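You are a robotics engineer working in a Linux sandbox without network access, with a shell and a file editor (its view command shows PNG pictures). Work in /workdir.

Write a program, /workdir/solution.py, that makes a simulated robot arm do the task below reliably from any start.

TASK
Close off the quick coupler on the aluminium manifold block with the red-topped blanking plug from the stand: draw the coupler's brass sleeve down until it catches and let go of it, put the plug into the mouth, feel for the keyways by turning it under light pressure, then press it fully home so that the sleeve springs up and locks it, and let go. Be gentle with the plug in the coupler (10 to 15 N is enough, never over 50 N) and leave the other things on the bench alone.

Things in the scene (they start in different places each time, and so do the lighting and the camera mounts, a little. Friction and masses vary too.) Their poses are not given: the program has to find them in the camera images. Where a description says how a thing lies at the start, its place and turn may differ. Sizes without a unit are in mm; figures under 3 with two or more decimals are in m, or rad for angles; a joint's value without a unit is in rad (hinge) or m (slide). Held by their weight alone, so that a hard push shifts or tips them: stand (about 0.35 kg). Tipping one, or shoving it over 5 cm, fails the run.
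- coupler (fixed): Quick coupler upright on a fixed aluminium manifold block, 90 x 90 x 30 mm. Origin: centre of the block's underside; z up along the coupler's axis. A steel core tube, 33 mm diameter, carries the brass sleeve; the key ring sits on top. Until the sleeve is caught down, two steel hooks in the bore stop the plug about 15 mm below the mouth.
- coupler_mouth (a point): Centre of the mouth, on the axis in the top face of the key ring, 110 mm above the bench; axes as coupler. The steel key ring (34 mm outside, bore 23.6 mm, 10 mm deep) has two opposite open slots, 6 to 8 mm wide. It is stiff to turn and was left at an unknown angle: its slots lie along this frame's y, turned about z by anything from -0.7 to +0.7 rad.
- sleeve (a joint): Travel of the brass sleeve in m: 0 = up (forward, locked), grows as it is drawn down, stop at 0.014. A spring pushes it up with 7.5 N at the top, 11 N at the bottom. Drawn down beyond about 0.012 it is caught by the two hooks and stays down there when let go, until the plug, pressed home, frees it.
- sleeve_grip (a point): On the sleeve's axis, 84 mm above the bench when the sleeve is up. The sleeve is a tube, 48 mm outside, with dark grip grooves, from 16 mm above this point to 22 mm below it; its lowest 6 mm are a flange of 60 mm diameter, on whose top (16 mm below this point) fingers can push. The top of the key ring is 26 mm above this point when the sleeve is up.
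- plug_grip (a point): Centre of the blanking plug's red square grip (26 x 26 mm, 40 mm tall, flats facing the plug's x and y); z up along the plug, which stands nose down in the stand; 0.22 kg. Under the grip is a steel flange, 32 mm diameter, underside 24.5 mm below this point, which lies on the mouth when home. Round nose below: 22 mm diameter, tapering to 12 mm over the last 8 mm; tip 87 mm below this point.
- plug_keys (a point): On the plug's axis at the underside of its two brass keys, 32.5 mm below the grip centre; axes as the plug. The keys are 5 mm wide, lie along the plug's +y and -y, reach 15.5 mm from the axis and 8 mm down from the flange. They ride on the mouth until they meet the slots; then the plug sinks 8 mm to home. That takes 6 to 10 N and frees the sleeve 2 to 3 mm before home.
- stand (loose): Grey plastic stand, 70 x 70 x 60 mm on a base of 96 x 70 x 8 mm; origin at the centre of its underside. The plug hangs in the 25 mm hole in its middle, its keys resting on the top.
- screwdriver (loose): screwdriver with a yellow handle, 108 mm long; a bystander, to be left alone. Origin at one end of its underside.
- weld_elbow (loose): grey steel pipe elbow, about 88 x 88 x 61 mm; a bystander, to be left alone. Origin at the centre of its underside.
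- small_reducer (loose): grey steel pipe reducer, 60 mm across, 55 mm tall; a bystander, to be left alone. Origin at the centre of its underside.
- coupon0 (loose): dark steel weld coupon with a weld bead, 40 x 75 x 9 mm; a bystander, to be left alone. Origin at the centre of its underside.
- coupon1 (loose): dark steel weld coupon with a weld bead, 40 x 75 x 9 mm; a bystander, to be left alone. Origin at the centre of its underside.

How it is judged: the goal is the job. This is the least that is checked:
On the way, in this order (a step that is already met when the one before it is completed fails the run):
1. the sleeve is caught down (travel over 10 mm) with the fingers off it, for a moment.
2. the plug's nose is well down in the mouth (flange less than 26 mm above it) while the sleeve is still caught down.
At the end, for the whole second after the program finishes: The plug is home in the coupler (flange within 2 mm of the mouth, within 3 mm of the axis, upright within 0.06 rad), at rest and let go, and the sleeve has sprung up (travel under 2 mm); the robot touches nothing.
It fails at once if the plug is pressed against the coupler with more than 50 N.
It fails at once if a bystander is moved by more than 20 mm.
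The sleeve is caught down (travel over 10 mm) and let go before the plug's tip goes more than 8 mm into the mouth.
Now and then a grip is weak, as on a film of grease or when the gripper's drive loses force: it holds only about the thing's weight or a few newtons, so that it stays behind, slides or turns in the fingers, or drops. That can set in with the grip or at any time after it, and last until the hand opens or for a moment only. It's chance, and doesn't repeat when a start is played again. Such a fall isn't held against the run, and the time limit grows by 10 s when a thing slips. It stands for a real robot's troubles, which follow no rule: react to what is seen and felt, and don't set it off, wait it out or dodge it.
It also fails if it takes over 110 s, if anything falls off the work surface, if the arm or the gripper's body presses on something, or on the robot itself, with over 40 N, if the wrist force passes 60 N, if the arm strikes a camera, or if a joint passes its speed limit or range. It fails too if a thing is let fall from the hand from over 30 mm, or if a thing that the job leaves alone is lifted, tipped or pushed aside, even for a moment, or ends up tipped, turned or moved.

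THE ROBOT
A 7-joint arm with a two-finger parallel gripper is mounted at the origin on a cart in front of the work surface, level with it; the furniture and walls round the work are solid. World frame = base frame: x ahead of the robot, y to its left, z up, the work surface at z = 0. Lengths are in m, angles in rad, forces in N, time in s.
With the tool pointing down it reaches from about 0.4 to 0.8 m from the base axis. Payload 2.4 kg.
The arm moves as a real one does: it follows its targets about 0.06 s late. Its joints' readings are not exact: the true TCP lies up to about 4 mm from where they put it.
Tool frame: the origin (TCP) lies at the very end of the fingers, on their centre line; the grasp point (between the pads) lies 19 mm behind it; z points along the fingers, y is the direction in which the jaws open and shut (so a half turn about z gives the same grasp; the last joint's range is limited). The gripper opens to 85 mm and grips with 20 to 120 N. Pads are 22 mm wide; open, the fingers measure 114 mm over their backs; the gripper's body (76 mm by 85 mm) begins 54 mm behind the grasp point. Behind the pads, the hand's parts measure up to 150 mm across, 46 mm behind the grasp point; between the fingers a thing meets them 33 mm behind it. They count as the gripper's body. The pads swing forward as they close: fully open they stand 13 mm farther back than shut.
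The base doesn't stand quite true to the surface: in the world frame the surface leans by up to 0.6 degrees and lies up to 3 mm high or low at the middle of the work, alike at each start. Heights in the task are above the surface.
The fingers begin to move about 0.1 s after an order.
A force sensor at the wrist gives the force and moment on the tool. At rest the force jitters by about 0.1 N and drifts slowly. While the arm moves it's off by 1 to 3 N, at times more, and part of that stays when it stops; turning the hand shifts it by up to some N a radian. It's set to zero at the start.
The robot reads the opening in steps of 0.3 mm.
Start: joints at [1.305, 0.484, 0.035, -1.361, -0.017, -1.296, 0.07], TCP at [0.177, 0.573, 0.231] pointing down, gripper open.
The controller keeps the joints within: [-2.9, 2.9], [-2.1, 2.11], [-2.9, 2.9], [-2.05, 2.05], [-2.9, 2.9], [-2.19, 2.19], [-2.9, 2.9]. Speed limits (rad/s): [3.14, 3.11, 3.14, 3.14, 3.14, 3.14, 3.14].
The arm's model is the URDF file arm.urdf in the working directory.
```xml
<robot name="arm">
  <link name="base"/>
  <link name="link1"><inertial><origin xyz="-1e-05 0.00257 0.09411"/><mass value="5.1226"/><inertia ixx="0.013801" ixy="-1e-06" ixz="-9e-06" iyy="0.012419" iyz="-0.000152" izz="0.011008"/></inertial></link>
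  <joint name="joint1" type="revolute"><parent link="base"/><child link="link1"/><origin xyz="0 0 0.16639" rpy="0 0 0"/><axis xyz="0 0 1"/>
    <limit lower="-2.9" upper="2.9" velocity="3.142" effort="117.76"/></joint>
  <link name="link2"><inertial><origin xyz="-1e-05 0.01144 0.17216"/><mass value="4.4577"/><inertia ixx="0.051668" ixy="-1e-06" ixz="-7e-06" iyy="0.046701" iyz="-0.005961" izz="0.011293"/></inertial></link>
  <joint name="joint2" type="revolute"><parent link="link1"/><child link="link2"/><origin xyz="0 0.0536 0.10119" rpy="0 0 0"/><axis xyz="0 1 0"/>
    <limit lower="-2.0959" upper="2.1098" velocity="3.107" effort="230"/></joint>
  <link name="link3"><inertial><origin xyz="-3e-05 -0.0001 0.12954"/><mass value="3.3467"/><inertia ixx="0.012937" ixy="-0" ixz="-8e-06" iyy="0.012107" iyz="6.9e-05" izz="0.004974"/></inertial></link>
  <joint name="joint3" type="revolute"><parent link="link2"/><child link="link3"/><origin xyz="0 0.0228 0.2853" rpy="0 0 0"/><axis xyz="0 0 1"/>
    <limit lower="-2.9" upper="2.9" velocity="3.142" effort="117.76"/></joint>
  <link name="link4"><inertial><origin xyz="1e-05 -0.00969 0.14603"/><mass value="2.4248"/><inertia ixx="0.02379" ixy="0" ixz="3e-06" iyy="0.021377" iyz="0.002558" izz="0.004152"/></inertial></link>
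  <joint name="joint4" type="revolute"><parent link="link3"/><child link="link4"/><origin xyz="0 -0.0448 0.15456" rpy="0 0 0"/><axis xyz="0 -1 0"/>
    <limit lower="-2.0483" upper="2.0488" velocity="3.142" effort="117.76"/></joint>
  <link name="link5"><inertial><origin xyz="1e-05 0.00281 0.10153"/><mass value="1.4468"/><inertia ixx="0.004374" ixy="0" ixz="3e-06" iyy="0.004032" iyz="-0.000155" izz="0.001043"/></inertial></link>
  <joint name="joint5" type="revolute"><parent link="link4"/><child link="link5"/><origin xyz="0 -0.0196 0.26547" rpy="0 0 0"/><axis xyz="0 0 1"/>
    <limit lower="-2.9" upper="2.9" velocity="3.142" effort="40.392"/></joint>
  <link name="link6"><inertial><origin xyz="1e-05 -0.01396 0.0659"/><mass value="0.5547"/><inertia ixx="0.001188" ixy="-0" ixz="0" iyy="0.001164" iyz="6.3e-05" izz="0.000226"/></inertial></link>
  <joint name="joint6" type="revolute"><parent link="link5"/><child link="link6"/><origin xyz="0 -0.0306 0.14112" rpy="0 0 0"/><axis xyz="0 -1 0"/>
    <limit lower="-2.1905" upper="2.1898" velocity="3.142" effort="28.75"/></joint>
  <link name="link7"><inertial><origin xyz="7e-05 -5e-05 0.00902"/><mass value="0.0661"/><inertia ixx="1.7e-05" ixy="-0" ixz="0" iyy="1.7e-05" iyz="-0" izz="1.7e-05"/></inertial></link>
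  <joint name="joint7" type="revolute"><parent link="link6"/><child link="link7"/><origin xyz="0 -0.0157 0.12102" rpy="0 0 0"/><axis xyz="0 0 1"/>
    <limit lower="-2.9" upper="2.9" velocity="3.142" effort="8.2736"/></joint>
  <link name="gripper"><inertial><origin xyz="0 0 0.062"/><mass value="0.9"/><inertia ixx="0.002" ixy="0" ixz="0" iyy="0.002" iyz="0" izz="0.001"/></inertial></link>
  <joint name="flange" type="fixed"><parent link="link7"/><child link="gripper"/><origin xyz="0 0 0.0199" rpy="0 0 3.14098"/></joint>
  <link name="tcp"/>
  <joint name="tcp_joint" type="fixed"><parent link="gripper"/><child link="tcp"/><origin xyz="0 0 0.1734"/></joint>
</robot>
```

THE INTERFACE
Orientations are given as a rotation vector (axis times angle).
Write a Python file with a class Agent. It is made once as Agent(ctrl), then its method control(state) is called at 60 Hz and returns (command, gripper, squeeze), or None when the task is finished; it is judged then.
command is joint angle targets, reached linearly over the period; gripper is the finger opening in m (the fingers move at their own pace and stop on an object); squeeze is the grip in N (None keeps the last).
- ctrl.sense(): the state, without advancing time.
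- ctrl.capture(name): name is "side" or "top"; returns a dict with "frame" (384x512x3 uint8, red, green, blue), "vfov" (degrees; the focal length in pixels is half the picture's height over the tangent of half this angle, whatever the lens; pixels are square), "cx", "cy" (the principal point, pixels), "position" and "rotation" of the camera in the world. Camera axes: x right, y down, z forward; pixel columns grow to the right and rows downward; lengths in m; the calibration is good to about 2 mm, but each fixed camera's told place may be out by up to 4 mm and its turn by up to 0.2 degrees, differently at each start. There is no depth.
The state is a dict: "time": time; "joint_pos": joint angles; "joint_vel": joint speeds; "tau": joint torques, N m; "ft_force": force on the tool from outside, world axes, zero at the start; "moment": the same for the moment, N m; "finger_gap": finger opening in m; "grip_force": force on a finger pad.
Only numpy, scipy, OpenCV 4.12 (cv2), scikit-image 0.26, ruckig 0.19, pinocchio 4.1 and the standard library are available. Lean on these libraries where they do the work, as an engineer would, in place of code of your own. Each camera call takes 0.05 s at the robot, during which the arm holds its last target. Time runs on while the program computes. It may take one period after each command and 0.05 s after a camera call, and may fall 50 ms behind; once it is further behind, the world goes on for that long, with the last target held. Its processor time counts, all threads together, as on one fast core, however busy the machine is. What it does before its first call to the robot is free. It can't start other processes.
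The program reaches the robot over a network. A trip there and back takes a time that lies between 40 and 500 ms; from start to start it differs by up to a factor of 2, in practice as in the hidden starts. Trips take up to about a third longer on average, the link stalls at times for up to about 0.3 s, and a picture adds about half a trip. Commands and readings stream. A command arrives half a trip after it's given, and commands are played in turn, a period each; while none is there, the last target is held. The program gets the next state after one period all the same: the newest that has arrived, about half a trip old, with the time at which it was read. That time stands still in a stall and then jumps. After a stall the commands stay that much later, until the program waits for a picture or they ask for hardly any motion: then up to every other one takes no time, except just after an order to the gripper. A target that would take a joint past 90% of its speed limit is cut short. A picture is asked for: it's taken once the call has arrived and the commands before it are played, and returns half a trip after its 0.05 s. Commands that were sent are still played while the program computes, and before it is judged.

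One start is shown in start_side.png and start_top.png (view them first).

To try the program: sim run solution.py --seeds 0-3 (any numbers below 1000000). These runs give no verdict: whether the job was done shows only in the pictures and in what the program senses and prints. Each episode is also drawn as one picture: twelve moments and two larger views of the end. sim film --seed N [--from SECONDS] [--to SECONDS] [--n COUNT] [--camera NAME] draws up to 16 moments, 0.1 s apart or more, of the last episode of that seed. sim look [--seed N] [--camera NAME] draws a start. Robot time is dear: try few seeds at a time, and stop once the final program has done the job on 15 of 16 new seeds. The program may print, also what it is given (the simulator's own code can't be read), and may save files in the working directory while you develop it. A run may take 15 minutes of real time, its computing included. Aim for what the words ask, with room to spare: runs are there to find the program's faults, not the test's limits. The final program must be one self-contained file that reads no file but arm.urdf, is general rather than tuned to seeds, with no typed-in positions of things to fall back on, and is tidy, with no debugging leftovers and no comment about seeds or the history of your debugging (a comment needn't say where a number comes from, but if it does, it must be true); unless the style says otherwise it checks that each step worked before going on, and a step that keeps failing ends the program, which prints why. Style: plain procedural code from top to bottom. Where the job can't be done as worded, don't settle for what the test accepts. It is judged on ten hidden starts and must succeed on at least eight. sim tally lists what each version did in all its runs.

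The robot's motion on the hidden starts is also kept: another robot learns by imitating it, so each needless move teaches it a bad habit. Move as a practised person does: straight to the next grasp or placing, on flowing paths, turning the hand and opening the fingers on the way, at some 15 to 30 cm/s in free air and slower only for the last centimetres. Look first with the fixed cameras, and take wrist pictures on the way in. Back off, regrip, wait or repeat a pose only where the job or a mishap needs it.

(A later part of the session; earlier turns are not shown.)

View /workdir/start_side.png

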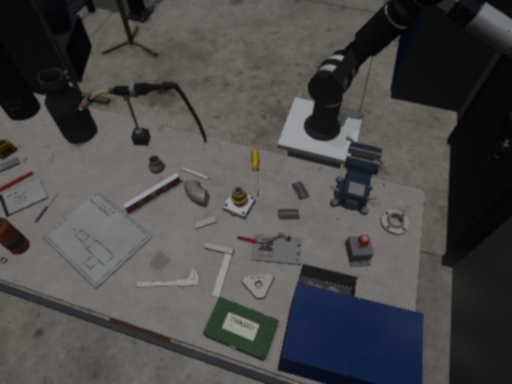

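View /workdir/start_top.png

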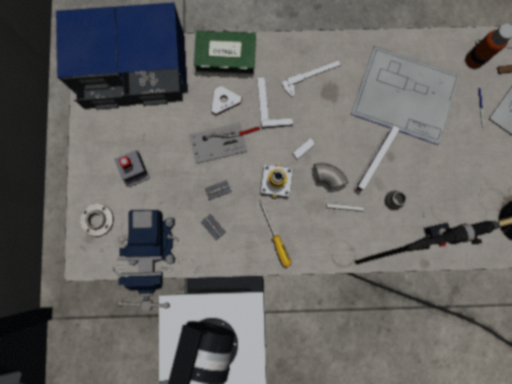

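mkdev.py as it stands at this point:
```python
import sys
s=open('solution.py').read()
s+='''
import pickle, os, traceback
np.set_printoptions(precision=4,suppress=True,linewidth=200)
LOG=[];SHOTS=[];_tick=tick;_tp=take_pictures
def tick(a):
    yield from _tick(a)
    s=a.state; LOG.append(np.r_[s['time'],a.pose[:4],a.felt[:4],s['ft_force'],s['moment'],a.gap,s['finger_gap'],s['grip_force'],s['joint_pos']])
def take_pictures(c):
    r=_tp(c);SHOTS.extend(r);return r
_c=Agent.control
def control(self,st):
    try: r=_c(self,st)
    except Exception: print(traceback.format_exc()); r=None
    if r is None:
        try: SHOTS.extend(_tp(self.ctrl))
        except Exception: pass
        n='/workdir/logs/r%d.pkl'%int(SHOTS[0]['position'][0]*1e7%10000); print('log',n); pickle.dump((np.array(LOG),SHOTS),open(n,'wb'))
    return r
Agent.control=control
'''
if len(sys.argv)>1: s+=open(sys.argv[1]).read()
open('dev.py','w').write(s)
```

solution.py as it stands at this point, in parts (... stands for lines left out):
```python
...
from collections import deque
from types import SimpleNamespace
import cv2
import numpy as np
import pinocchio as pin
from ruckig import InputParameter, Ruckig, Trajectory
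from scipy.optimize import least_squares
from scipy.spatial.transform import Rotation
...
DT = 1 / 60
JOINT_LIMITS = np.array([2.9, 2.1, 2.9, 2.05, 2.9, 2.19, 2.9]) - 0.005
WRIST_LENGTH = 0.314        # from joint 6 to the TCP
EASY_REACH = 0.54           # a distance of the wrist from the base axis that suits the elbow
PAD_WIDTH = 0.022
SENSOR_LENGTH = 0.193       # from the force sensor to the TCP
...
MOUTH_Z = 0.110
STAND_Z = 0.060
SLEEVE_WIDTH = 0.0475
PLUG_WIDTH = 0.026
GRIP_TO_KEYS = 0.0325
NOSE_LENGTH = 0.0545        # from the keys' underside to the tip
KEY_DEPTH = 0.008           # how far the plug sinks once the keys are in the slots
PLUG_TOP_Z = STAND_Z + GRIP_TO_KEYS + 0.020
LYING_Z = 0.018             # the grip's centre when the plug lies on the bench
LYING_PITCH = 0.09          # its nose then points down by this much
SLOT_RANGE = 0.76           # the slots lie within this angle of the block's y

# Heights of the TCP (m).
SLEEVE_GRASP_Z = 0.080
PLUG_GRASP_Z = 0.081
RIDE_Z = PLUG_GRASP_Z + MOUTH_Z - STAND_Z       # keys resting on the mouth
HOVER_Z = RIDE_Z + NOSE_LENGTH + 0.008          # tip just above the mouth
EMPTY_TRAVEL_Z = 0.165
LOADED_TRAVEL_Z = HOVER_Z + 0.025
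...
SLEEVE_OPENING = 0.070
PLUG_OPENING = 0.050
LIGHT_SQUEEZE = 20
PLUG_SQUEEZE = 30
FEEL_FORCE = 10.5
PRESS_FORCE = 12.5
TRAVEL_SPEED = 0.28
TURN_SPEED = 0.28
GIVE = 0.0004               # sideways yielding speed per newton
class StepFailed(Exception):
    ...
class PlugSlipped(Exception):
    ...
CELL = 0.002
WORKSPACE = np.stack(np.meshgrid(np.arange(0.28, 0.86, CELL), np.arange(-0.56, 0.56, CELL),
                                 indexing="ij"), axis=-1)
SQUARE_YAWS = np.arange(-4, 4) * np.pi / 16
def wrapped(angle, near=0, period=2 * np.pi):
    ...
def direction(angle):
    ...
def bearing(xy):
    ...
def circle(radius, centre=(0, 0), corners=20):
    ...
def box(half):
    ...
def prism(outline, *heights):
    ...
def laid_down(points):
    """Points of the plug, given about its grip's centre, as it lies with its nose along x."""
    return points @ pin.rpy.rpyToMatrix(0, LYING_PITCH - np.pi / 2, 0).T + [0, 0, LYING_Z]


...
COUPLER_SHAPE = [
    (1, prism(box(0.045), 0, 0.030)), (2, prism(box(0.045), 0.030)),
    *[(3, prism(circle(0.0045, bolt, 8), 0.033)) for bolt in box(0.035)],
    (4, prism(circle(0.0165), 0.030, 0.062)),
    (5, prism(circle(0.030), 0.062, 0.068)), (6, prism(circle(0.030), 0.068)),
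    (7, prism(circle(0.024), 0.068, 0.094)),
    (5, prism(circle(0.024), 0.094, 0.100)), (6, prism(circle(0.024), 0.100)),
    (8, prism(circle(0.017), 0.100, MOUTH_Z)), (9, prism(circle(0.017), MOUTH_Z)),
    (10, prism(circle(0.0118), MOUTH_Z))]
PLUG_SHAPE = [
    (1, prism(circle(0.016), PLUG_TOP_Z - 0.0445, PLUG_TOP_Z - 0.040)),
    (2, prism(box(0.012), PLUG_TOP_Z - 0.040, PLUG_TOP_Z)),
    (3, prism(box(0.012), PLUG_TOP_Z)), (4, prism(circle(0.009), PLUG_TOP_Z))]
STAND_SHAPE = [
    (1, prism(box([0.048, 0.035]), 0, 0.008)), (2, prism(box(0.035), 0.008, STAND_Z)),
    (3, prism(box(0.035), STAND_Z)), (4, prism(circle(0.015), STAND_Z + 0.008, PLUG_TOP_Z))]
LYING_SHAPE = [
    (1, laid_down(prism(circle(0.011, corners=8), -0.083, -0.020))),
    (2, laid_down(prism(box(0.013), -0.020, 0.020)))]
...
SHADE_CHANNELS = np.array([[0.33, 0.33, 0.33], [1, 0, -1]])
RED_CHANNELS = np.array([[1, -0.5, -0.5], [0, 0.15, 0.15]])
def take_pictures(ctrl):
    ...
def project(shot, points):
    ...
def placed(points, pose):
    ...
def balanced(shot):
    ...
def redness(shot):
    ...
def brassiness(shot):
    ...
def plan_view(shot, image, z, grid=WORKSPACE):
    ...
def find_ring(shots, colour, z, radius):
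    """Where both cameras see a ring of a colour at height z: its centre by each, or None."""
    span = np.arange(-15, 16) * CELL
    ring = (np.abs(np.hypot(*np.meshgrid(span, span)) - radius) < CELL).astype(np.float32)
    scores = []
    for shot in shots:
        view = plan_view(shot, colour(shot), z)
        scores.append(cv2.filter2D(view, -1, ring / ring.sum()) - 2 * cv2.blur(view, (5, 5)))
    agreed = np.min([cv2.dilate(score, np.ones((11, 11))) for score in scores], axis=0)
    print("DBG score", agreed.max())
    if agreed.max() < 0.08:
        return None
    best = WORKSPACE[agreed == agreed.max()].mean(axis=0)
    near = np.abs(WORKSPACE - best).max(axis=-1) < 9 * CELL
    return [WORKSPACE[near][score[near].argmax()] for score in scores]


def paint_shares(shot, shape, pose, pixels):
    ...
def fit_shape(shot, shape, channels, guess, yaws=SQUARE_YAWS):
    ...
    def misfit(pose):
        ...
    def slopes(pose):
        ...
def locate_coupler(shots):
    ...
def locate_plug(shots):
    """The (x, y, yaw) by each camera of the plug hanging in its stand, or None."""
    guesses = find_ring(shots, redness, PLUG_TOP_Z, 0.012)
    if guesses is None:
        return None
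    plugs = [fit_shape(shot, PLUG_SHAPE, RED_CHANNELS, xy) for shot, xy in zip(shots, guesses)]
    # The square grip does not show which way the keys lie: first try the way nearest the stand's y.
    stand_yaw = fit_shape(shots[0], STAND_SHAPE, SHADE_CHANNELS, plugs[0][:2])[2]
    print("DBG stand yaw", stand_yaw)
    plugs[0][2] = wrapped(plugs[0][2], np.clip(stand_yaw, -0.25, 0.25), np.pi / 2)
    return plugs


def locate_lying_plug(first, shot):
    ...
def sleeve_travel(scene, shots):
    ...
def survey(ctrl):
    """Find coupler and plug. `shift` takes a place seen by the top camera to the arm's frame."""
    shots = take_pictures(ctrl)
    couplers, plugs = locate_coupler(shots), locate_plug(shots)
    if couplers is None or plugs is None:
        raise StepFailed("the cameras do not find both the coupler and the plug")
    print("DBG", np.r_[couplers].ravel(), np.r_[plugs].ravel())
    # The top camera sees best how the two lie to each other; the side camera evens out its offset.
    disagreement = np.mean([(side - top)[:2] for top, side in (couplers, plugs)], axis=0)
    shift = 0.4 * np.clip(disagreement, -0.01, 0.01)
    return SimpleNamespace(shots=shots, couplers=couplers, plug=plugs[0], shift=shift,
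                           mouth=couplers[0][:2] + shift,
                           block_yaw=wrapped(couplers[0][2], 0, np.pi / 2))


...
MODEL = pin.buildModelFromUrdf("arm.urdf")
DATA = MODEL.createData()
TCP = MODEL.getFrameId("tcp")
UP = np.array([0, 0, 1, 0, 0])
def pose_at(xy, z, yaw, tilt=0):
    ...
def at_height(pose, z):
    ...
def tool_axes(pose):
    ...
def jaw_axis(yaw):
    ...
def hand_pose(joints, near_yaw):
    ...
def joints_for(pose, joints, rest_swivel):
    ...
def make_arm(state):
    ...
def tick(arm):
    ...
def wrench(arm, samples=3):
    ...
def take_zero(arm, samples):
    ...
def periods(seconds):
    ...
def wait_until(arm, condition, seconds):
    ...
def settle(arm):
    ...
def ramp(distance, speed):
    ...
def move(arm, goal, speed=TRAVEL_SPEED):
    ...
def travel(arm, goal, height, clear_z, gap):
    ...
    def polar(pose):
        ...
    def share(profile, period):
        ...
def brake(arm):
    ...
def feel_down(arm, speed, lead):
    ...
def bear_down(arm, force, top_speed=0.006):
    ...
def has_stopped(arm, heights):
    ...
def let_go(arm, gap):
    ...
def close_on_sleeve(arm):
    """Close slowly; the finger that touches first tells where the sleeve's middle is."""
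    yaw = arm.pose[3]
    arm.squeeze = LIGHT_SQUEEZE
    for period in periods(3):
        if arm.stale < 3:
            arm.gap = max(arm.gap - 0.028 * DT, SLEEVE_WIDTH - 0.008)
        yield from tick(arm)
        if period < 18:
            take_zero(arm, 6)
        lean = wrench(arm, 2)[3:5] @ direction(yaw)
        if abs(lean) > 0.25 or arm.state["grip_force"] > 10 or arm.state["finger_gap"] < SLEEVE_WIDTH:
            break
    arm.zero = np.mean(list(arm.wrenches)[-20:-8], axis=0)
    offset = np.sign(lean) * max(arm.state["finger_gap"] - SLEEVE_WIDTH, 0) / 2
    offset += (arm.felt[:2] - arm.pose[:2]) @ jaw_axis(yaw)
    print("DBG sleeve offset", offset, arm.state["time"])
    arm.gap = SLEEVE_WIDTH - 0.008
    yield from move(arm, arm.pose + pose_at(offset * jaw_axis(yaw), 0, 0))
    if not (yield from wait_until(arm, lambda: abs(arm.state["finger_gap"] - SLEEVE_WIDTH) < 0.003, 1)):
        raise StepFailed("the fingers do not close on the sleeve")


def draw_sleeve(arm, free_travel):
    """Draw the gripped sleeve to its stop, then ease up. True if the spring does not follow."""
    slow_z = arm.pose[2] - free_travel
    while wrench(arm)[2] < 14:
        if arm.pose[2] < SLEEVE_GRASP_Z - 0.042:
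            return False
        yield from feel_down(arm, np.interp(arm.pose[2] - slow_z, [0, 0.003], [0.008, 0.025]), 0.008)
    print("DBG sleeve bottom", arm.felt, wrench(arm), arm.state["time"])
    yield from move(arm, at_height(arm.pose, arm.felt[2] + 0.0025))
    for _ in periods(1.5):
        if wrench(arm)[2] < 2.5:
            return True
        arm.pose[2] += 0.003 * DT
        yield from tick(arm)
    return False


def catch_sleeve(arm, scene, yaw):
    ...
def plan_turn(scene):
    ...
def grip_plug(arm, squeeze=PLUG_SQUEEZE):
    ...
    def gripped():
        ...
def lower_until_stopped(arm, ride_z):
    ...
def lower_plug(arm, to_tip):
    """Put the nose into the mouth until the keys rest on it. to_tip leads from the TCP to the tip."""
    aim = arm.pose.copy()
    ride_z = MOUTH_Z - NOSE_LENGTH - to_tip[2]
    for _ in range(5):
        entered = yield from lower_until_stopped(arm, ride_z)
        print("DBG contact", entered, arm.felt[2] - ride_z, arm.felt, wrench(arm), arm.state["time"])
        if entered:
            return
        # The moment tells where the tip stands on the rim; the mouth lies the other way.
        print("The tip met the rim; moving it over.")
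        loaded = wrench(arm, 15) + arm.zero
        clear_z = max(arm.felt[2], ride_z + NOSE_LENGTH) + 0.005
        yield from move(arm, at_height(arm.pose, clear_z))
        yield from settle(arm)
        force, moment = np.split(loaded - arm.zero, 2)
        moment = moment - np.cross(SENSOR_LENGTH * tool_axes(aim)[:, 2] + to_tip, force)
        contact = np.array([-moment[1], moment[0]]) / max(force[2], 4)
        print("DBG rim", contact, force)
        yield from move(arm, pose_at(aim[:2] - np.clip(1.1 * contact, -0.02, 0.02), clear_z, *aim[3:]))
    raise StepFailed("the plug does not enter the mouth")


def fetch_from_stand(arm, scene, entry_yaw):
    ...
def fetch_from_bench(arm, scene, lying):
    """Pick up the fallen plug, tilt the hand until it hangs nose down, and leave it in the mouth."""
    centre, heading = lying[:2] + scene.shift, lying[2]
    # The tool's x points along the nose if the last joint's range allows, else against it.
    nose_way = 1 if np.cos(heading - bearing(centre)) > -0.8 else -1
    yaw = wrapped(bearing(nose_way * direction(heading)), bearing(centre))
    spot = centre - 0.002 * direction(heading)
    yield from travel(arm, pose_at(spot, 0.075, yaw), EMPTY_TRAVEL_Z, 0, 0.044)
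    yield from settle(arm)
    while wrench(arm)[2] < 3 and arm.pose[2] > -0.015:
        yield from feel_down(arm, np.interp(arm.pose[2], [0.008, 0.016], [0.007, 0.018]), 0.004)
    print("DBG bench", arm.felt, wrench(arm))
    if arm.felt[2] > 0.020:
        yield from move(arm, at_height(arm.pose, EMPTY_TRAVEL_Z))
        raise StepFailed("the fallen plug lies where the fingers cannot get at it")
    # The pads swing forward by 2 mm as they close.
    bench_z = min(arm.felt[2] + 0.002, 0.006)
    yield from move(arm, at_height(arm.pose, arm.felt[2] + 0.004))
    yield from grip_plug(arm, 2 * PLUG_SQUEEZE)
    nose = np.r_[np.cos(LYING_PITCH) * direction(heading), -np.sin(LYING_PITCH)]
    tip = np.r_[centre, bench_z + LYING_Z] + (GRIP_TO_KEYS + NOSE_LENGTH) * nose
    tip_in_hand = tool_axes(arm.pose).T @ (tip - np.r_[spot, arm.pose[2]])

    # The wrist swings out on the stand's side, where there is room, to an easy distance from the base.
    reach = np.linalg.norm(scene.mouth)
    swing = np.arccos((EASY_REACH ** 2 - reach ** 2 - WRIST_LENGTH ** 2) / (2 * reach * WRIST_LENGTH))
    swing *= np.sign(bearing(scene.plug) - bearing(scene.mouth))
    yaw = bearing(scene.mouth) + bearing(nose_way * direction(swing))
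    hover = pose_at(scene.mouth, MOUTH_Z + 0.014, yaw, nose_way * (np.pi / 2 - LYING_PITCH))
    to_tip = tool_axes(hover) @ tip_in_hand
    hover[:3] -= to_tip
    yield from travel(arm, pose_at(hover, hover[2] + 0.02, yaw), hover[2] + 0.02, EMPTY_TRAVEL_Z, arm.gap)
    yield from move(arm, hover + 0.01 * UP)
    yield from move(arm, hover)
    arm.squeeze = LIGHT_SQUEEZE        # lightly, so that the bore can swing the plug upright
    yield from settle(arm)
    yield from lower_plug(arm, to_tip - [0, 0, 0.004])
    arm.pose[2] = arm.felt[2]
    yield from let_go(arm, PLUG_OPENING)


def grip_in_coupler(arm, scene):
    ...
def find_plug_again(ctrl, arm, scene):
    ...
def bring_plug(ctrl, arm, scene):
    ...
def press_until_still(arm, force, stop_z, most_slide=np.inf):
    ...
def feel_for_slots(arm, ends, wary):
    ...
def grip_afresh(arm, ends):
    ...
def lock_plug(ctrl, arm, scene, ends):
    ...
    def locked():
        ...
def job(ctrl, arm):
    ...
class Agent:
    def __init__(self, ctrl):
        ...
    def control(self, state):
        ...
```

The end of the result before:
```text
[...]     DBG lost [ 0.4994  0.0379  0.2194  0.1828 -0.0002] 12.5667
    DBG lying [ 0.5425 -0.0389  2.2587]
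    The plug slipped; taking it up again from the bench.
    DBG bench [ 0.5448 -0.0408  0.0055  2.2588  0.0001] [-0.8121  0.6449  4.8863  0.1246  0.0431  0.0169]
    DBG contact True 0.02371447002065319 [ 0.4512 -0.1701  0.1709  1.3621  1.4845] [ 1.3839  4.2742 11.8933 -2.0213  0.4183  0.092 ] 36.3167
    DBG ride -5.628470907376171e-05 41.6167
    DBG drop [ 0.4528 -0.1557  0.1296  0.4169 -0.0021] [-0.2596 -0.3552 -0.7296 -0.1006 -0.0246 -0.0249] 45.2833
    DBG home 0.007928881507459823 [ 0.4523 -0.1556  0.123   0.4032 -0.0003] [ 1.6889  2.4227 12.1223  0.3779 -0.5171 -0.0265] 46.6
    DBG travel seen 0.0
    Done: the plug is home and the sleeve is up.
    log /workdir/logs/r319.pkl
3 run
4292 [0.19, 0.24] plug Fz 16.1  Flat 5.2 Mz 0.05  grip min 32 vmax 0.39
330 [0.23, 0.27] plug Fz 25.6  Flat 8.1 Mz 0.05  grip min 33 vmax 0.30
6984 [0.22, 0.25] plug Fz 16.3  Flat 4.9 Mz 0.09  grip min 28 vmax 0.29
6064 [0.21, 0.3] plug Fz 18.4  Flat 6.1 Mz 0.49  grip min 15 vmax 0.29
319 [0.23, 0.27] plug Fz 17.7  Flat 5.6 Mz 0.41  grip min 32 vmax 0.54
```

```bash
cd /workdir; python3 - <<'E'
s=open('solution.py').read()
def rep(a,b):
    global s
    assert a in s,a; s=s.replace(a,b)
rep('''LYING_Z = 0.018             # the grip's centre when the plug lies on the bench
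LYING_PITCH = 0.09          # its nose then points down by this much''','''LYING_Z = 0.0145            # the grip's centre when the plug lies on its grip and flange
LYING_PITCH = 0.075         # its nose then points up by this much''')
rep("0, LYING_PITCH - np.pi / 2, 0","0, -np.pi / 2 - LYING_PITCH, 0")
rep("-np.sin(LYING_PITCH)]","np.sin(LYING_PITCH)]")
rep("(np.pi / 2 - LYING_PITCH))","(np.pi + LYING_PITCH) / 2)")
rep('''    # The pads swing forward by 2 mm as they close.
    bench_z = min(arm.felt[2] + 0.002, 0.006)''','''    # The pads swing forward by 2 mm as they close. A high touch was on something beside the plug.
    bench_z = min(arm.felt[2] + 0.002, 0)''')
rep('''to an easy distance from the base.
''','''to an easy distance from the base.
    # It makes up only half of the plug's pitch, so as to stay above the stand.
''')
open('solution.py','w').write(s)
E
python3 kin.py | tail -4; python3 mkdev.py drop.py; sim run dev.py --seeds 15,16 | grep -v -e score -e drawn -e printed -e 'stand yaw' -e 'DBG mouth' -e 'sleeve offset' -e 'sleeve bottom' -e 'DBG \['; sim tally
```

```text
bench [ 0.38 -0.17] [0.54 0.24] [0.54 0.13 3.14] the hand pose [ 0.378 -0.177  0.153 -2.049 -1.608] is out of reach [ 0.2   0.97  0.03 -1.84 -0.92 -1.84  2.89]
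bench [ 0.4  -0.17] [0.46 0.12] [ 0.4  -0.17  3.07] the hand pose [ 0.399 -0.181  0.143 -1.974 -1.608] is out of reach [ 0.2   0.99  0.03 -1.83 -0.99 -1.81  2.89]
nominal 150 [0.80509413 1.2577698  1.5708645 ]
bench 142 [1.48729892 1.93133956 1.98498925]
seed 15: ran (54.81 s, 0.28 s of it while the program computed)
  peaks (forces smoothed over 0.04 s; joint_speed as a share of its limit): {'wrist_N': 28.88, 'joint_speed': 0.3}
    DBG lost [ 0.4971  0.0015  0.2194  0.2376 -0.0001] 12.7083
    DBG lying [ 0.5321 -0.089   2.1296]
    The plug slipped; taking it up again from the bench.
    DBG bench [ 0.5341 -0.0911 -0.0044  2.1298 -0.    ] [-1.1763  0.7435  4.6428  0.104   0.0944 -0.0038]
    DBG contact True -0.004836792100165105 [ 0.4506 -0.1708  0.1441  1.3627  1.6093] [-0.1908  0.4558  5.1162 -0.8989  0.119  -0.049 ] 40.8917
    DBG ride -6.575829130514577e-05 46.475
    DBG drop [ 0.4536 -0.1551  0.1296  0.4166 -0.0026] [ 0.2524 -0.5237 -0.5896 -0.1064 -0.0659 -0.0185] 50.125
    DBG home 0.007925412570134988 [ 0.4532 -0.1551  0.123   0.4015 -0.0003] [ 2.0122 -0.461  11.525  -0.1465 -0.5926 -0.041 ] 51.325
    DBG travel seen 0.0
    Done: the plug is home and the sleeve is up.
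    log /workdir/logs/r319.pkl
seed 16: ran (53.84 s, 0.28 s of it while the program computed)
  peaks (forces smoothed over 0.04 s; joint_speed as a share of its limit): {'wrist_N': 23.65, 'joint_speed': 0.34}
    DBG lost [ 0.5666  0.008   0.2205  0.2499 -0.0032] 11.9167
    DBG lying [ 0.4782  0.0831 -1.0419]
    The plug slipped; taking it up again from the bench.
    DBG bench [ 0.4769  0.0903 -0.0039 -1.0418 -0.    ] [-0.5812  0.9402  5.2312  0.0442  0.2298 -0.0317]
    DBG contact True -0.006089237502239303 [ 0.6322  0.2437  0.1428 -1.8668  1.6106] [ 0.2895 -1.7057  5.1468  0.8908 -0.2828 -0.0795] 40.6083
    DBG ride -0.0002549883068298231 46.8917
    DBG drop [ 0.6279  0.2296  0.1295 -1.4795  0.0006] [ 3.5543 -1.3841 -0.199  -0.251  -0.7876  0.0244] 48.5083
    DBG home 0.007858305620751765 [ 0.6284  0.2288  0.1229 -1.4656 -0.    ] [ 0.7934  0.4094 11.4405  0.1216 -0.0636  0.0341] 50.025
    DBG travel seen 0.0
    Done: the plug is home and the sleeve is up.
    log /workdir/logs/r3376.pkl
2 run
version 1, grab.py: 4 runs, on seeds 0-3; peak wrist force 0 N, highest fall 0 mm, largest shift of a thing to be left alone 0 mm
version 2, exp1.py: 1 runs, on seeds 3; peak wrist force 30 N, highest fall 0 mm, largest shift of a thing to be left alone 0 mm
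version 3, exp2.py: 1 runs, on seeds 1; peak wrist force 22 N, highest fall 0 mm, largest shift of a thing to be left alone 0 mm
version 4, dev.py: 3 runs, on seeds 0,2-3; peak wrist force 34 N, highest fall 0 mm, largest shift of a thing to be left alone 0 mm
version 5, dev.py: 6 runs, on seeds 10-15; peak wrist force 61 N, highest fall 0 mm, largest shift of a thing to be left alone 1 mm
version 6, dev.py: 4 runs, on seeds 10,15-17; peak wrist force 35 N, highest fall 104 mm, largest shift of a thing to be left alone 4 mm
version 7, dev.py: 3 runs, on seeds 11,15-16; peak wrist force 30 N, highest fall 115 mm, largest shift of a thing to be left alone 3 mm
version 8, dev.py: 8 runs, on seeds 20-27; peak wrist force 32 N, highest fall 0 mm, largest shift of a thing to be left alone 2 mm
version 9, dev.py: 5 runs, on seeds 13,20-23; peak wrist force 32 N, highest fall 94 mm, largest shift of a thing to be left alone 1 mm
version 10, dev.py: 3 runs, on seeds 15,22-23; peak wrist force 33 N, highest fall 103 mm, largest shift of a thing to be left alone 1 mm
version 11, dev.py: 2 runs, on seeds 15-16; peak wrist force 29 N, highest fall 115 mm, largest shift of a thing to be left alone 1 mm
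The program as it stands hasn't run.
```

```bash
cd /workdir; cp solution.py with_dbg.py; python3 - <<'E'
import re
s=open('solution.py').read()
s=''.join(l for l in s.splitlines(True) if 'print("DBG' not in l)
def rep(a,b):
    global s
    assert a in s,a; s=s.replace(a,b)
rep("bearing(centre)) > -0.8 else","bearing(centre)) > -0.87 else")
rep('''        entered = yield from lower_until_stopped(arm, ride_z)
        if entered:''','''        if (yield from lower_until_stopped(arm, ride_z)):''')
rep('''    """Find coupler and plug. `shift` takes a place seen by the top camera to the arm's frame."""''','''    """Find coupler and plug. `shift` corrects a place seen by the top camera for the arm."""''')
open('solution.py','w').write(s)
E
awk 'length>110{print FILENAME": "FNR": "length}' solution.py; wc -l solution.py; python3 -m pyflakes solution.py 2>&1|head; sed -n '/- the sleeve$/,$p' solution.py
```

```bash
cd /workdir; sleep 2; grep -c DBG solution.py; sim run solution.py --seeds 100-107
```

```text
solution.py: 550: 112
824 solution.py
# ---------------------------------------------------------------- the sleeve

def close_on_sleeve(arm):
    """Close slowly; the finger that touches first tells where the sleeve's middle is."""
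    yaw = arm.pose[3]
    arm.squeeze = LIGHT_SQUEEZE
    for period in periods(3):
        if arm.stale < 3:
            arm.gap = max(arm.gap - 0.028 * DT, SLEEVE_WIDTH - 0.008)
        yield from tick(arm)
        if period < 18:
            take_zero(arm, 6)
        lean = wrench(arm, 2)[3:5] @ direction(yaw)
        if abs(lean) > 0.25 or arm.state["grip_force"] > 10 or arm.state["finger_gap"] < SLEEVE_WIDTH:
            break
    arm.zero = np.mean(list(arm.wrenches)[-20:-8], axis=0)
    offset = np.sign(lean) * max(arm.state["finger_gap"] - SLEEVE_WIDTH, 0) / 2
    offset += (arm.felt[:2] - arm.pose[:2]) @ jaw_axis(yaw)
    arm.gap = SLEEVE_WIDTH - 0.008
    yield from move(arm, arm.pose + pose_at(offset * jaw_axis(yaw), 0, 0))
    if not (yield from wait_until(arm, lambda: abs(arm.state["finger_gap"] - SLEEVE_WIDTH) < 0.003, 1)):
        raise StepFailed("the fingers do not close on the sleeve")


def draw_sleeve(arm, free_travel):
    """Draw the gripped sleeve to its stop, then ease up. True if the spring does not follow."""
    slow_z = arm.pose[2] - free_travel
    while wrench(arm)[2] < 14:
        if arm.pose[2] < SLEEVE_GRASP_Z - 0.042:
            return False
        yield from feel_down(arm, np.interp(arm.pose[2] - slow_z, [0, 0.003], [0.008, 0.025]), 0.008)
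    yield from move(arm, at_height(arm.pose, arm.felt[2] + 0.0025))
    for _ in periods(1.5):
        if wrench(arm)[2] < 2.5:
            return True
        arm.pose[2] += 0.003 * DT
        yield from tick(arm)
    return False


def catch_sleeve(arm, scene, yaw):
    """Catch the sleeve down and let go. The grip also corrects the places seen, along the jaws."""
    yield from travel(arm, pose_at(scene.mouth, SLEEVE_GRASP_Z, yaw), EMPTY_TRAVEL_Z, 0, SLEEVE_OPENING)
    for free_travel in (0.012, 0, 0):
        yield from close_on_sleeve(arm)
        caught = yield from draw_sleeve(arm, free_travel)
        correction = jaw_axis(yaw) * ((arm.felt[:2] - scene.mouth) @ jaw_axis(yaw))
        scene.mouth, scene.shift = scene.mouth + correction, scene.shift + correction
        yield from let_go(arm, SLEEVE_WIDTH + 0.016)
        if caught:
            return
        print("The sleeve did not catch; drawing it again.")
        yield from move(arm, pose_at(scene.mouth, SLEEVE_GRASP_Z, yaw))
    raise StepFailed("the sleeve does not stay down")


# ---------------------------------------------------------------- bringing the plug

def plan_turn(scene):
    """The yaw at which the plug enters, and the yaws to which it is then turned in search of the slots."""
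    side = 1 if scene.plug[2] > scene.block_yaw else -1
    entry_yaw = scene.block_yaw + side * SLOT_RANGE
    return entry_yaw, [entry_yaw - side * (np.pi + 0.1), entry_yaw + side * 0.8]


def grip_plug(arm, squeeze=PLUG_SQUEEZE):
    """Close on the plug and check that it is held: by its flats, or askew but firmly."""
    def gripped():
        excess = arm.state["finger_gap"] - PLUG_WIDTH
        return -0.0015 < excess < 0.012 and arm.state["grip_force"] > (0.5 if excess < 0.001 else 0.7 * squeeze)

    arm.gap, arm.squeeze = PLUG_WIDTH - 0.008, squeeze
    arm.holding = yield from wait_until(arm, gripped, 1.5)
    if not arm.holding:
        raise PlugSlipped
    arm.held_width = arm.state["finger_gap"]


def lower_until_stopped(arm, ride_z):
    """Lower the plug until it is borne. True if by its keys, False if by its tip."""
    heights = deque(maxlen=40)
    for period in periods(20):
        height, load = arm.pose[2] - ride_z, wrench(arm)
        if period < 24 and abs(load[2]) < 4:
            take_zero(arm, 12)
        if height < 0.008 and load[2] > 5:
            return True
        if has_stopped(arm, heights) and load[2] > 6:
            return height < 0.033
        if height < -0.030:
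            break
        # Slow where the taper meets the mouth, slower before the keys do, and whenever it binds.
        speed = min(np.interp(height, [0.004, 0.009, 0.038, 0.044], [0.0042, 0.019, 0.019, 0.014]),
                    np.interp(load[2], [4, 9, 18], [0.019, 0, -0.003]),
                    np.interp(np.hypot(*load[:2]), [3, 8], [0.019, 0.002]))
        lead = np.interp(height, [0.002, 0.007, 0.038, 0.044], [0.0014, 0.0045, 0.0045, 0.0035])
        yield from feel_down(arm, speed, lead)
    raise StepFailed("the plug does not come to rest in the coupler")


def lower_plug(arm, to_tip):
    """Put the nose into the mouth until the keys rest on it. to_tip leads from the TCP to the tip."""
    aim = arm.pose.copy()
    ride_z = MOUTH_Z - NOSE_LENGTH - to_tip[2]
    for _ in range(5):
        if (yield from lower_until_stopped(arm, ride_z)):
            return
        # The moment tells where the tip stands on the rim; the mouth lies the other way.
        print("The tip met the rim; moving it over.")
        loaded = wrench(arm, 15) + arm.zero
        clear_z = max(arm.felt[2], ride_z + NOSE_LENGTH) + 0.005
        yield from move(arm, at_height(arm.pose, clear_z))
        yield from settle(arm)
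        force, moment = np.split(loaded - arm.zero, 2)
        moment = moment - np.cross(SENSOR_LENGTH * tool_axes(aim)[:, 2] + to_tip, force)
        contact = np.array([-moment[1], moment[0]]) / max(force[2], 4)
        yield from move(arm, pose_at(aim[:2] - np.clip(1.1 * contact, -0.02, 0.02), clear_z, *aim[3:]))
    raise StepFailed("the plug does not enter the mouth")


def fetch_from_stand(arm, scene, entry_yaw):
    """Take the plug from the stand and put it into the mouth."""
    grasp = pose_at(scene.plug[:2] + scene.shift, PLUG_GRASP_Z, scene.plug[2])
    yield from travel(arm, grasp, EMPTY_TRAVEL_Z, MOUTH_Z + 0.012, PLUG_OPENING)
    yield from grip_plug(arm)
    yield from travel(arm, pose_at(scene.mouth, HOVER_Z, entry_yaw), LOADED_TRAVEL_Z,
                      PLUG_GRASP_Z + NOSE_LENGTH + 0.015, arm.gap)
    yield from lower_plug(arm, np.array([0, 0, STAND_Z - NOSE_LENGTH - PLUG_GRASP_Z]))


def fetch_from_bench(arm, scene, lying):
    """Pick up the fallen plug, tilt the hand until it hangs nose down, and leave it in the mouth."""
    centre, heading = lying[:2] + scene.shift, lying[2]
    # The tool's x points along the nose if the last joint's range allows, else against it.
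    nose_way = 1 if np.cos(heading - bearing(centre)) > -0.87 else -1
    yaw = wrapped(bearing(nose_way * direction(heading)), bearing(centre))
    spot = centre - 0.002 * direction(heading)
    yield from travel(arm, pose_at(spot, 0.075, yaw), EMPTY_TRAVEL_Z, 0, 0.044)
    yield from settle(arm)
    while wrench(arm)[2] < 3 and arm.pose[2] > -0.015:
        yield from feel_down(arm, np.interp(arm.pose[2], [0.008, 0.016], [0.007, 0.018]), 0.004)
    if arm.felt[2] > 0.020:
        yield from move(arm, at_height(arm.pose, EMPTY_TRAVEL_Z))
        raise StepFailed("the fallen plug lies where the fingers cannot get at it")
    # The pads swing forward by 2 mm as they close. A high touch was on something beside the plug.
    bench_z = min(arm.felt[2] + 0.002, 0)
    yield from move(arm, at_height(arm.pose, arm.felt[2] + 0.004))
    yield from grip_plug(arm, 2 * PLUG_SQUEEZE)
    nose = np.r_[np.cos(LYING_PITCH) * direction(heading), np.sin(LYING_PITCH)]
    tip = np.r_[centre, bench_z + LYING_Z] + (GRIP_TO_KEYS + NOSE_LENGTH) * nose
    tip_in_hand = tool_axes(arm.pose).T @ (tip - np.r_[spot, arm.pose[2]])

    # The wrist swings out on the stand's side, where there is room, to an easy distance from the base.
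    # It makes up only half of the plug's pitch, so as to stay above the stand.
    reach = np.linalg.norm(scene.mouth)
    swing = np.arccos((EASY_REACH ** 2 - reach ** 2 - WRIST_LENGTH ** 2) / (2 * reach * WRIST_LENGTH))
    swing *= np.sign(bearing(scene.plug) - bearing(scene.mouth))
    yaw = bearing(scene.mouth) + bearing(nose_way * direction(swing))
    hover = pose_at(scene.mouth, MOUTH_Z + 0.014, yaw, nose_way * (np.pi + LYING_PITCH) / 2)
    to_tip = tool_axes(hover) @ tip_in_hand
    hover[:3] -= to_tip
    yield from travel(arm, pose_at(hover, hover[2] + 0.02, yaw), hover[2] + 0.02, EMPTY_TRAVEL_Z, arm.gap)
    yield from move(arm, hover + 0.01 * UP)
    yield from move(arm, hover)
    arm.squeeze = LIGHT_SQUEEZE        # lightly, so that the bore can swing the plug upright
    yield from settle(arm)
    yield from lower_plug(arm, to_tip - [0, 0, 0.004])
    arm.pose[2] = arm.felt[2]
    yield from let_go(arm, PLUG_OPENING)


def grip_in_coupler(arm, scene):
    """Take hold, from above, of the plug that stands in the mouth."""
    if arm.pose[4] == 0 and np.linalg.norm(arm.pose[:2] - scene.mouth) < 0.012:
        yield from move(arm, at_height(arm.pose, RIDE_Z), 0.1)
    else:
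        yaw = arm.pose[3] if arm.pose[4] else plan_turn(scene)[0]
        yield from travel(arm, pose_at(scene.mouth, RIDE_Z, yaw), LOADED_TRAVEL_Z, HOVER_Z, PLUG_OPENING)
    yield from settle(arm)
    yield from grip_plug(arm)


def find_plug_again(ctrl, arm, scene):
    """After a slip, say where the plug is: "stand", "coupler", or "bench" and its pose there."""
    lost_at, was_upright = arm.felt.copy(), arm.holding and arm.pose[4] == 0
    arm.holding, arm.gap = False, PLUG_OPENING
    yield from brake(arm)
    yield from let_go(arm, PLUG_OPENING)
    # A plug that leaves the fingers with its nose in a hole stays in it.
    for place, xy, highest in (("stand", scene.plug[:2] + scene.shift, EMPTY_TRAVEL_Z),
                               ("coupler", scene.mouth, HOVER_Z)):
        if was_upright and np.linalg.norm(lost_at[:2] - xy) < 0.008 and lost_at[2] < highest:
            return place, None

    yield from travel(arm, arm.start, arm.start[2], HOVER_Z, PLUG_OPENING)
    shots = take_pictures(ctrl)
    standing = find_ring(shots, redness, PLUG_TOP_Z + MOUTH_Z - STAND_Z, 0.012)
    if standing is not None and np.linalg.norm(standing[0] - scene.mouth) < 0.015:
        return "coupler", None
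    plugs = locate_plug(shots)
    if plugs is not None and np.linalg.norm(plugs[0][:2] - scene.plug[:2]) < 0.04:
        scene.plug = plugs[0]
        return "stand", None
    lying = locate_lying_plug(scene.shots[0], shots[0])
    if lying is None or np.linalg.norm(lying[:2] - scene.plug[:2]) < 0.045:
        raise StepFailed("the plug fell and is not to be seen on the bench")
    return "bench", lying


def bring_plug(ctrl, arm, scene):
    """End with the plug held from above, its keys on the mouth. Returns the yaws to turn it to."""
    place, lying = "stand", None
    for _ in range(4):
        try:
            if place == "stand":
                entry_yaw, ends = plan_turn(scene)
                yield from fetch_from_stand(arm, scene, entry_yaw)
                return ends
            if place == "bench":
                yield from fetch_from_bench(arm, scene, lying)
            yield from grip_in_coupler(arm, scene)
            side = np.sign(arm.pose[3] - scene.block_yaw)
            return [arm.pose[3] - side * (np.pi + 0.1), arm.pose[3] + side * 0.8]
        except PlugSlipped:
            place, lying = yield from find_plug_again(ctrl, arm, scene)
            print(f"The plug slipped; taking it up again from the {place}.")
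    raise StepFailed("the plug keeps slipping from the fingers")


# ---------------------------------------------------------------- locking the plug

def press_until_still(arm, force, stop_z, most_slide=np.inf):
    """Press until the hand goes no farther, slowly near stop_z, yielding to any twist from the slots."""
    heights, slide = deque(maxlen=10), 0
    for _ in periods(15):
        load, last_z = wrench(arm), arm.felt[2]
        arm.pose[3] += np.clip(0.8 * (load[5] - np.clip(load[5], -0.1, 0.1)), -0.15, 0.15) * DT
        yield from bear_down(arm, force, 0.0028 if -0.003 < arm.pose[2] - stop_z < 0 else 0.006)
        if has_stopped(arm, heights) and load[2] > force - 1.5:
            return
        slide += (last_z - arm.felt[2]) * (load[2] > 5)
        if slide > most_slide:
            raise PlugSlipped
        if arm.felt[2] < RIDE_Z - 0.035:
            break
    raise StepFailed("the plug finds no support in the coupler")


def feel_for_slots(arm, ends, wary):
    """Turn under light pressure towards each yaw in `ends`, until the hand sinks or is checked.

    Ends that are reached are taken off the list. A wary turn starts slowly, in case
    the keys are in the slots already.
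    """
    start = arm.felt.copy()
    while ends:
        way = np.sign(ends[0] - arm.pose[3])
        for _ in periods(30):
            if arm.state["finger_gap"] > arm.held_width + 0.002:
                raise PlugSlipped
            if arm.felt[2] < start[2] - 0.0012 or way * wrench(arm)[5] < -0.2:
                return
            if way * (ends[0] - arm.pose[3]) <= 0 or -way * arm.joints[6] > JOINT_LIMITS[6] - 0.05:
                break
            # The pressure fades as the keys reach the slots: ease off the turn with it.
            pace = np.interp(wrench(arm)[2], [5, 8], [0.15, 1])
            if wary and abs(arm.pose[3] - start[3]) < 0.12:
                pace = min(pace, 0.4)
            if way * (arm.pose[3] - arm.felt[3]) < 0.08:
                arm.pose[3] += way * pace * TURN_SPEED * DT
            yield from bear_down(arm, FEEL_FORCE)
        ends.pop(0)
    raise StepFailed("the keys do not find the slots")


def grip_afresh(arm, ends):
    """Let go of the plug in the mouth and take it again, square and at the proper height."""
    turned = max(arm.state["finger_gap"] - arm.held_width, 0) / PAD_WIDTH
    yaw = arm.felt[3] - turned * np.sign(ends[0] - arm.pose[3])
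    arm.pose[2] = arm.felt[2]
    yield from let_go(arm, PLUG_OPENING)
    yield from move(arm, pose_at(arm.felt, RIDE_Z, yaw))
    yield from grip_plug(arm)


def lock_plug(ctrl, arm, scene, ends):
    """Find the slots and press the plug home, until the sleeve is seen to have sprung up.

    A hand that sinks may only be sliding on the plug, so feel alone does not settle it.
    """
    def locked():
        return sleeve_travel(scene, take_pictures(ctrl)) < 0.005

    for attempt in range(5):
        try:
            if attempt:
                yield from grip_afresh(arm, ends)
            yield from press_until_still(arm, FEEL_FORCE, arm.felt[2], np.inf if attempt else 0.003)
            ride_z = arm.felt[2]
            low = ride_z < RIDE_Z - 0.004
            if not (low and locked()):
                yield from feel_for_slots(arm, ends, wary=low or attempt > 0)
            yield from press_until_still(arm, PRESS_FORCE + attempt, ride_z - KEY_DEPTH)
            arm.pose[2] = arm.felt[2]
            yield from tick(arm)
            if locked():
                return
            print("The sleeve is still down; gripping the plug afresh.")
        except PlugSlipped:
            print("The plug slips in the fingers; gripping it afresh.")
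    raise StepFailed("the plug cannot be pressed home so that the sleeve springs up")


# ---------------------------------------------------------------- the job

def job(ctrl, arm):
    scene = survey(ctrl)
    # With the jaws nearly as they will be at the entry, the grip on the sleeve centres the plug too.
    # They stay mostly across the bench, where the hand has most room.
    sleeve_yaw = np.clip(0.75 * plan_turn(scene)[0] + 0.25 * scene.plug[2], -0.75, 0.75)
    yield from catch_sleeve(arm, scene, sleeve_yaw)
    ends = yield from bring_plug(ctrl, arm, scene)
    yield from lock_plug(ctrl, arm, scene, ends)
    yield from let_go(arm, PLUG_OPENING)
    yield from move(arm, at_height(arm.pose, HOVER_Z))
    print("Done: the plug is home and the sleeve is up.")


class Agent:
    def __init__(self, ctrl):
        self.ctrl = ctrl
        self.steps = None

    def control(self, state):
        try:
            if self.steps is None:
                self.steps = job(self.ctrl, make_arm(state))
                return next(self.steps)
            return self.steps.send(state)
        except StepFailed as reason:
            print(f"Giving up: {reason}.")
        except StopIteration:
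            pass
        return None
```

```text
0
seed 100: ran (35.78 s, 0.21 s of it while the program computed)
  peaks (forces smoothed over 0.04 s; joint_speed as a share of its limit): {'wrist_N': 37.71, 'joint_speed': 0.28}
  printed:
    The sleeve is still down; gripping the plug afresh.
    The plug slips in the fingers; gripping it afresh.
    The plug slips in the fingers; gripping it afresh.
    The plug slips in the fingers; gripping it afresh.
    The plug slips in the fingers; gripping it afresh.
    Giving up: the plug cannot be pressed home so that the sleeve springs up.
seed 101: ran (23.32 s, 0.23 s of it while the program computed)
  peaks (forces smoothed over 0.04 s; joint_speed as a share of its limit): {'wrist_N': 29.22, 'joint_speed': 0.3}
  printed:
    Done: the plug is home and the sleeve is up.
seed 102: ran (28.97 s, 0.19 s of it while the program computed)
  peaks (forces smoothed over 0.04 s; joint_speed as a share of its limit): {'wrist_N': 34.3, 'joint_speed': 0.16}
  printed:
    Done: the plug is home and the sleeve is up.
seed 103: ran (29.26 s, 0.17 s of it while the program computed)
  peaks (forces smoothed over 0.04 s; joint_speed as a share of its limit): {'wrist_N': 25.89, 'joint_speed': 0.18}
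  printed:
    Done: the plug is home and the sleeve is up.
seed 104: ran (23.54 s, 0.17 s of it while the program computed)
  peaks (forces smoothed over 0.04 s; joint_speed as a share of its limit): {'wrist_N': 27.54, 'joint_speed': 0.19}
  printed:
    Done: the plug is home and the sleeve is up.
seed 105: ran (23.56 s, 0.18 s of it while the program computed)
  peaks (forces smoothed over 0.04 s; joint_speed as a share of its limit): {'wrist_N': 31.74, 'joint_speed': 0.16}
  printed:
    Done: the plug is home and the sleeve is up.
seed 106: ran (27.73 s, 0.17 s of it while the program computed)
  peaks (forces smoothed over 0.04 s; joint_speed as a share of its limit): {'wrist_N': 37.89, 'joint_speed': 0.18}
  printed:
    Done: the plug is home and the sleeve is up.
seed 107: ran (23.62 s, 0.16 s of it while the program computed)
  peaks (forces smoothed over 0.04 s; joint_speed as a share of its limit): {'wrist_N': 26.88, 'joint_speed': 0.18}
  printed:
    Done: the plug is home and the sleeve is up.
seed 100 drawn, picture: /workdir/pics/film_48_100.png
seed 101 drawn, picture: /workdir/pics/film_48_101.png
seed 102 drawn, picture: /workdir/pics/film_48_102.png
seed 103 drawn, picture: /workdir/pics/film_48_103.png
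seed 104 drawn, picture: /workdir/pics/film_48_104.png
seed 105 drawn, picture: /workdir/pics/film_48_105.png
seed 106 drawn, picture: /workdir/pics/film_48_106.png
seed 107 drawn, picture: /workdir/pics/film_48_107.png
8 run
```

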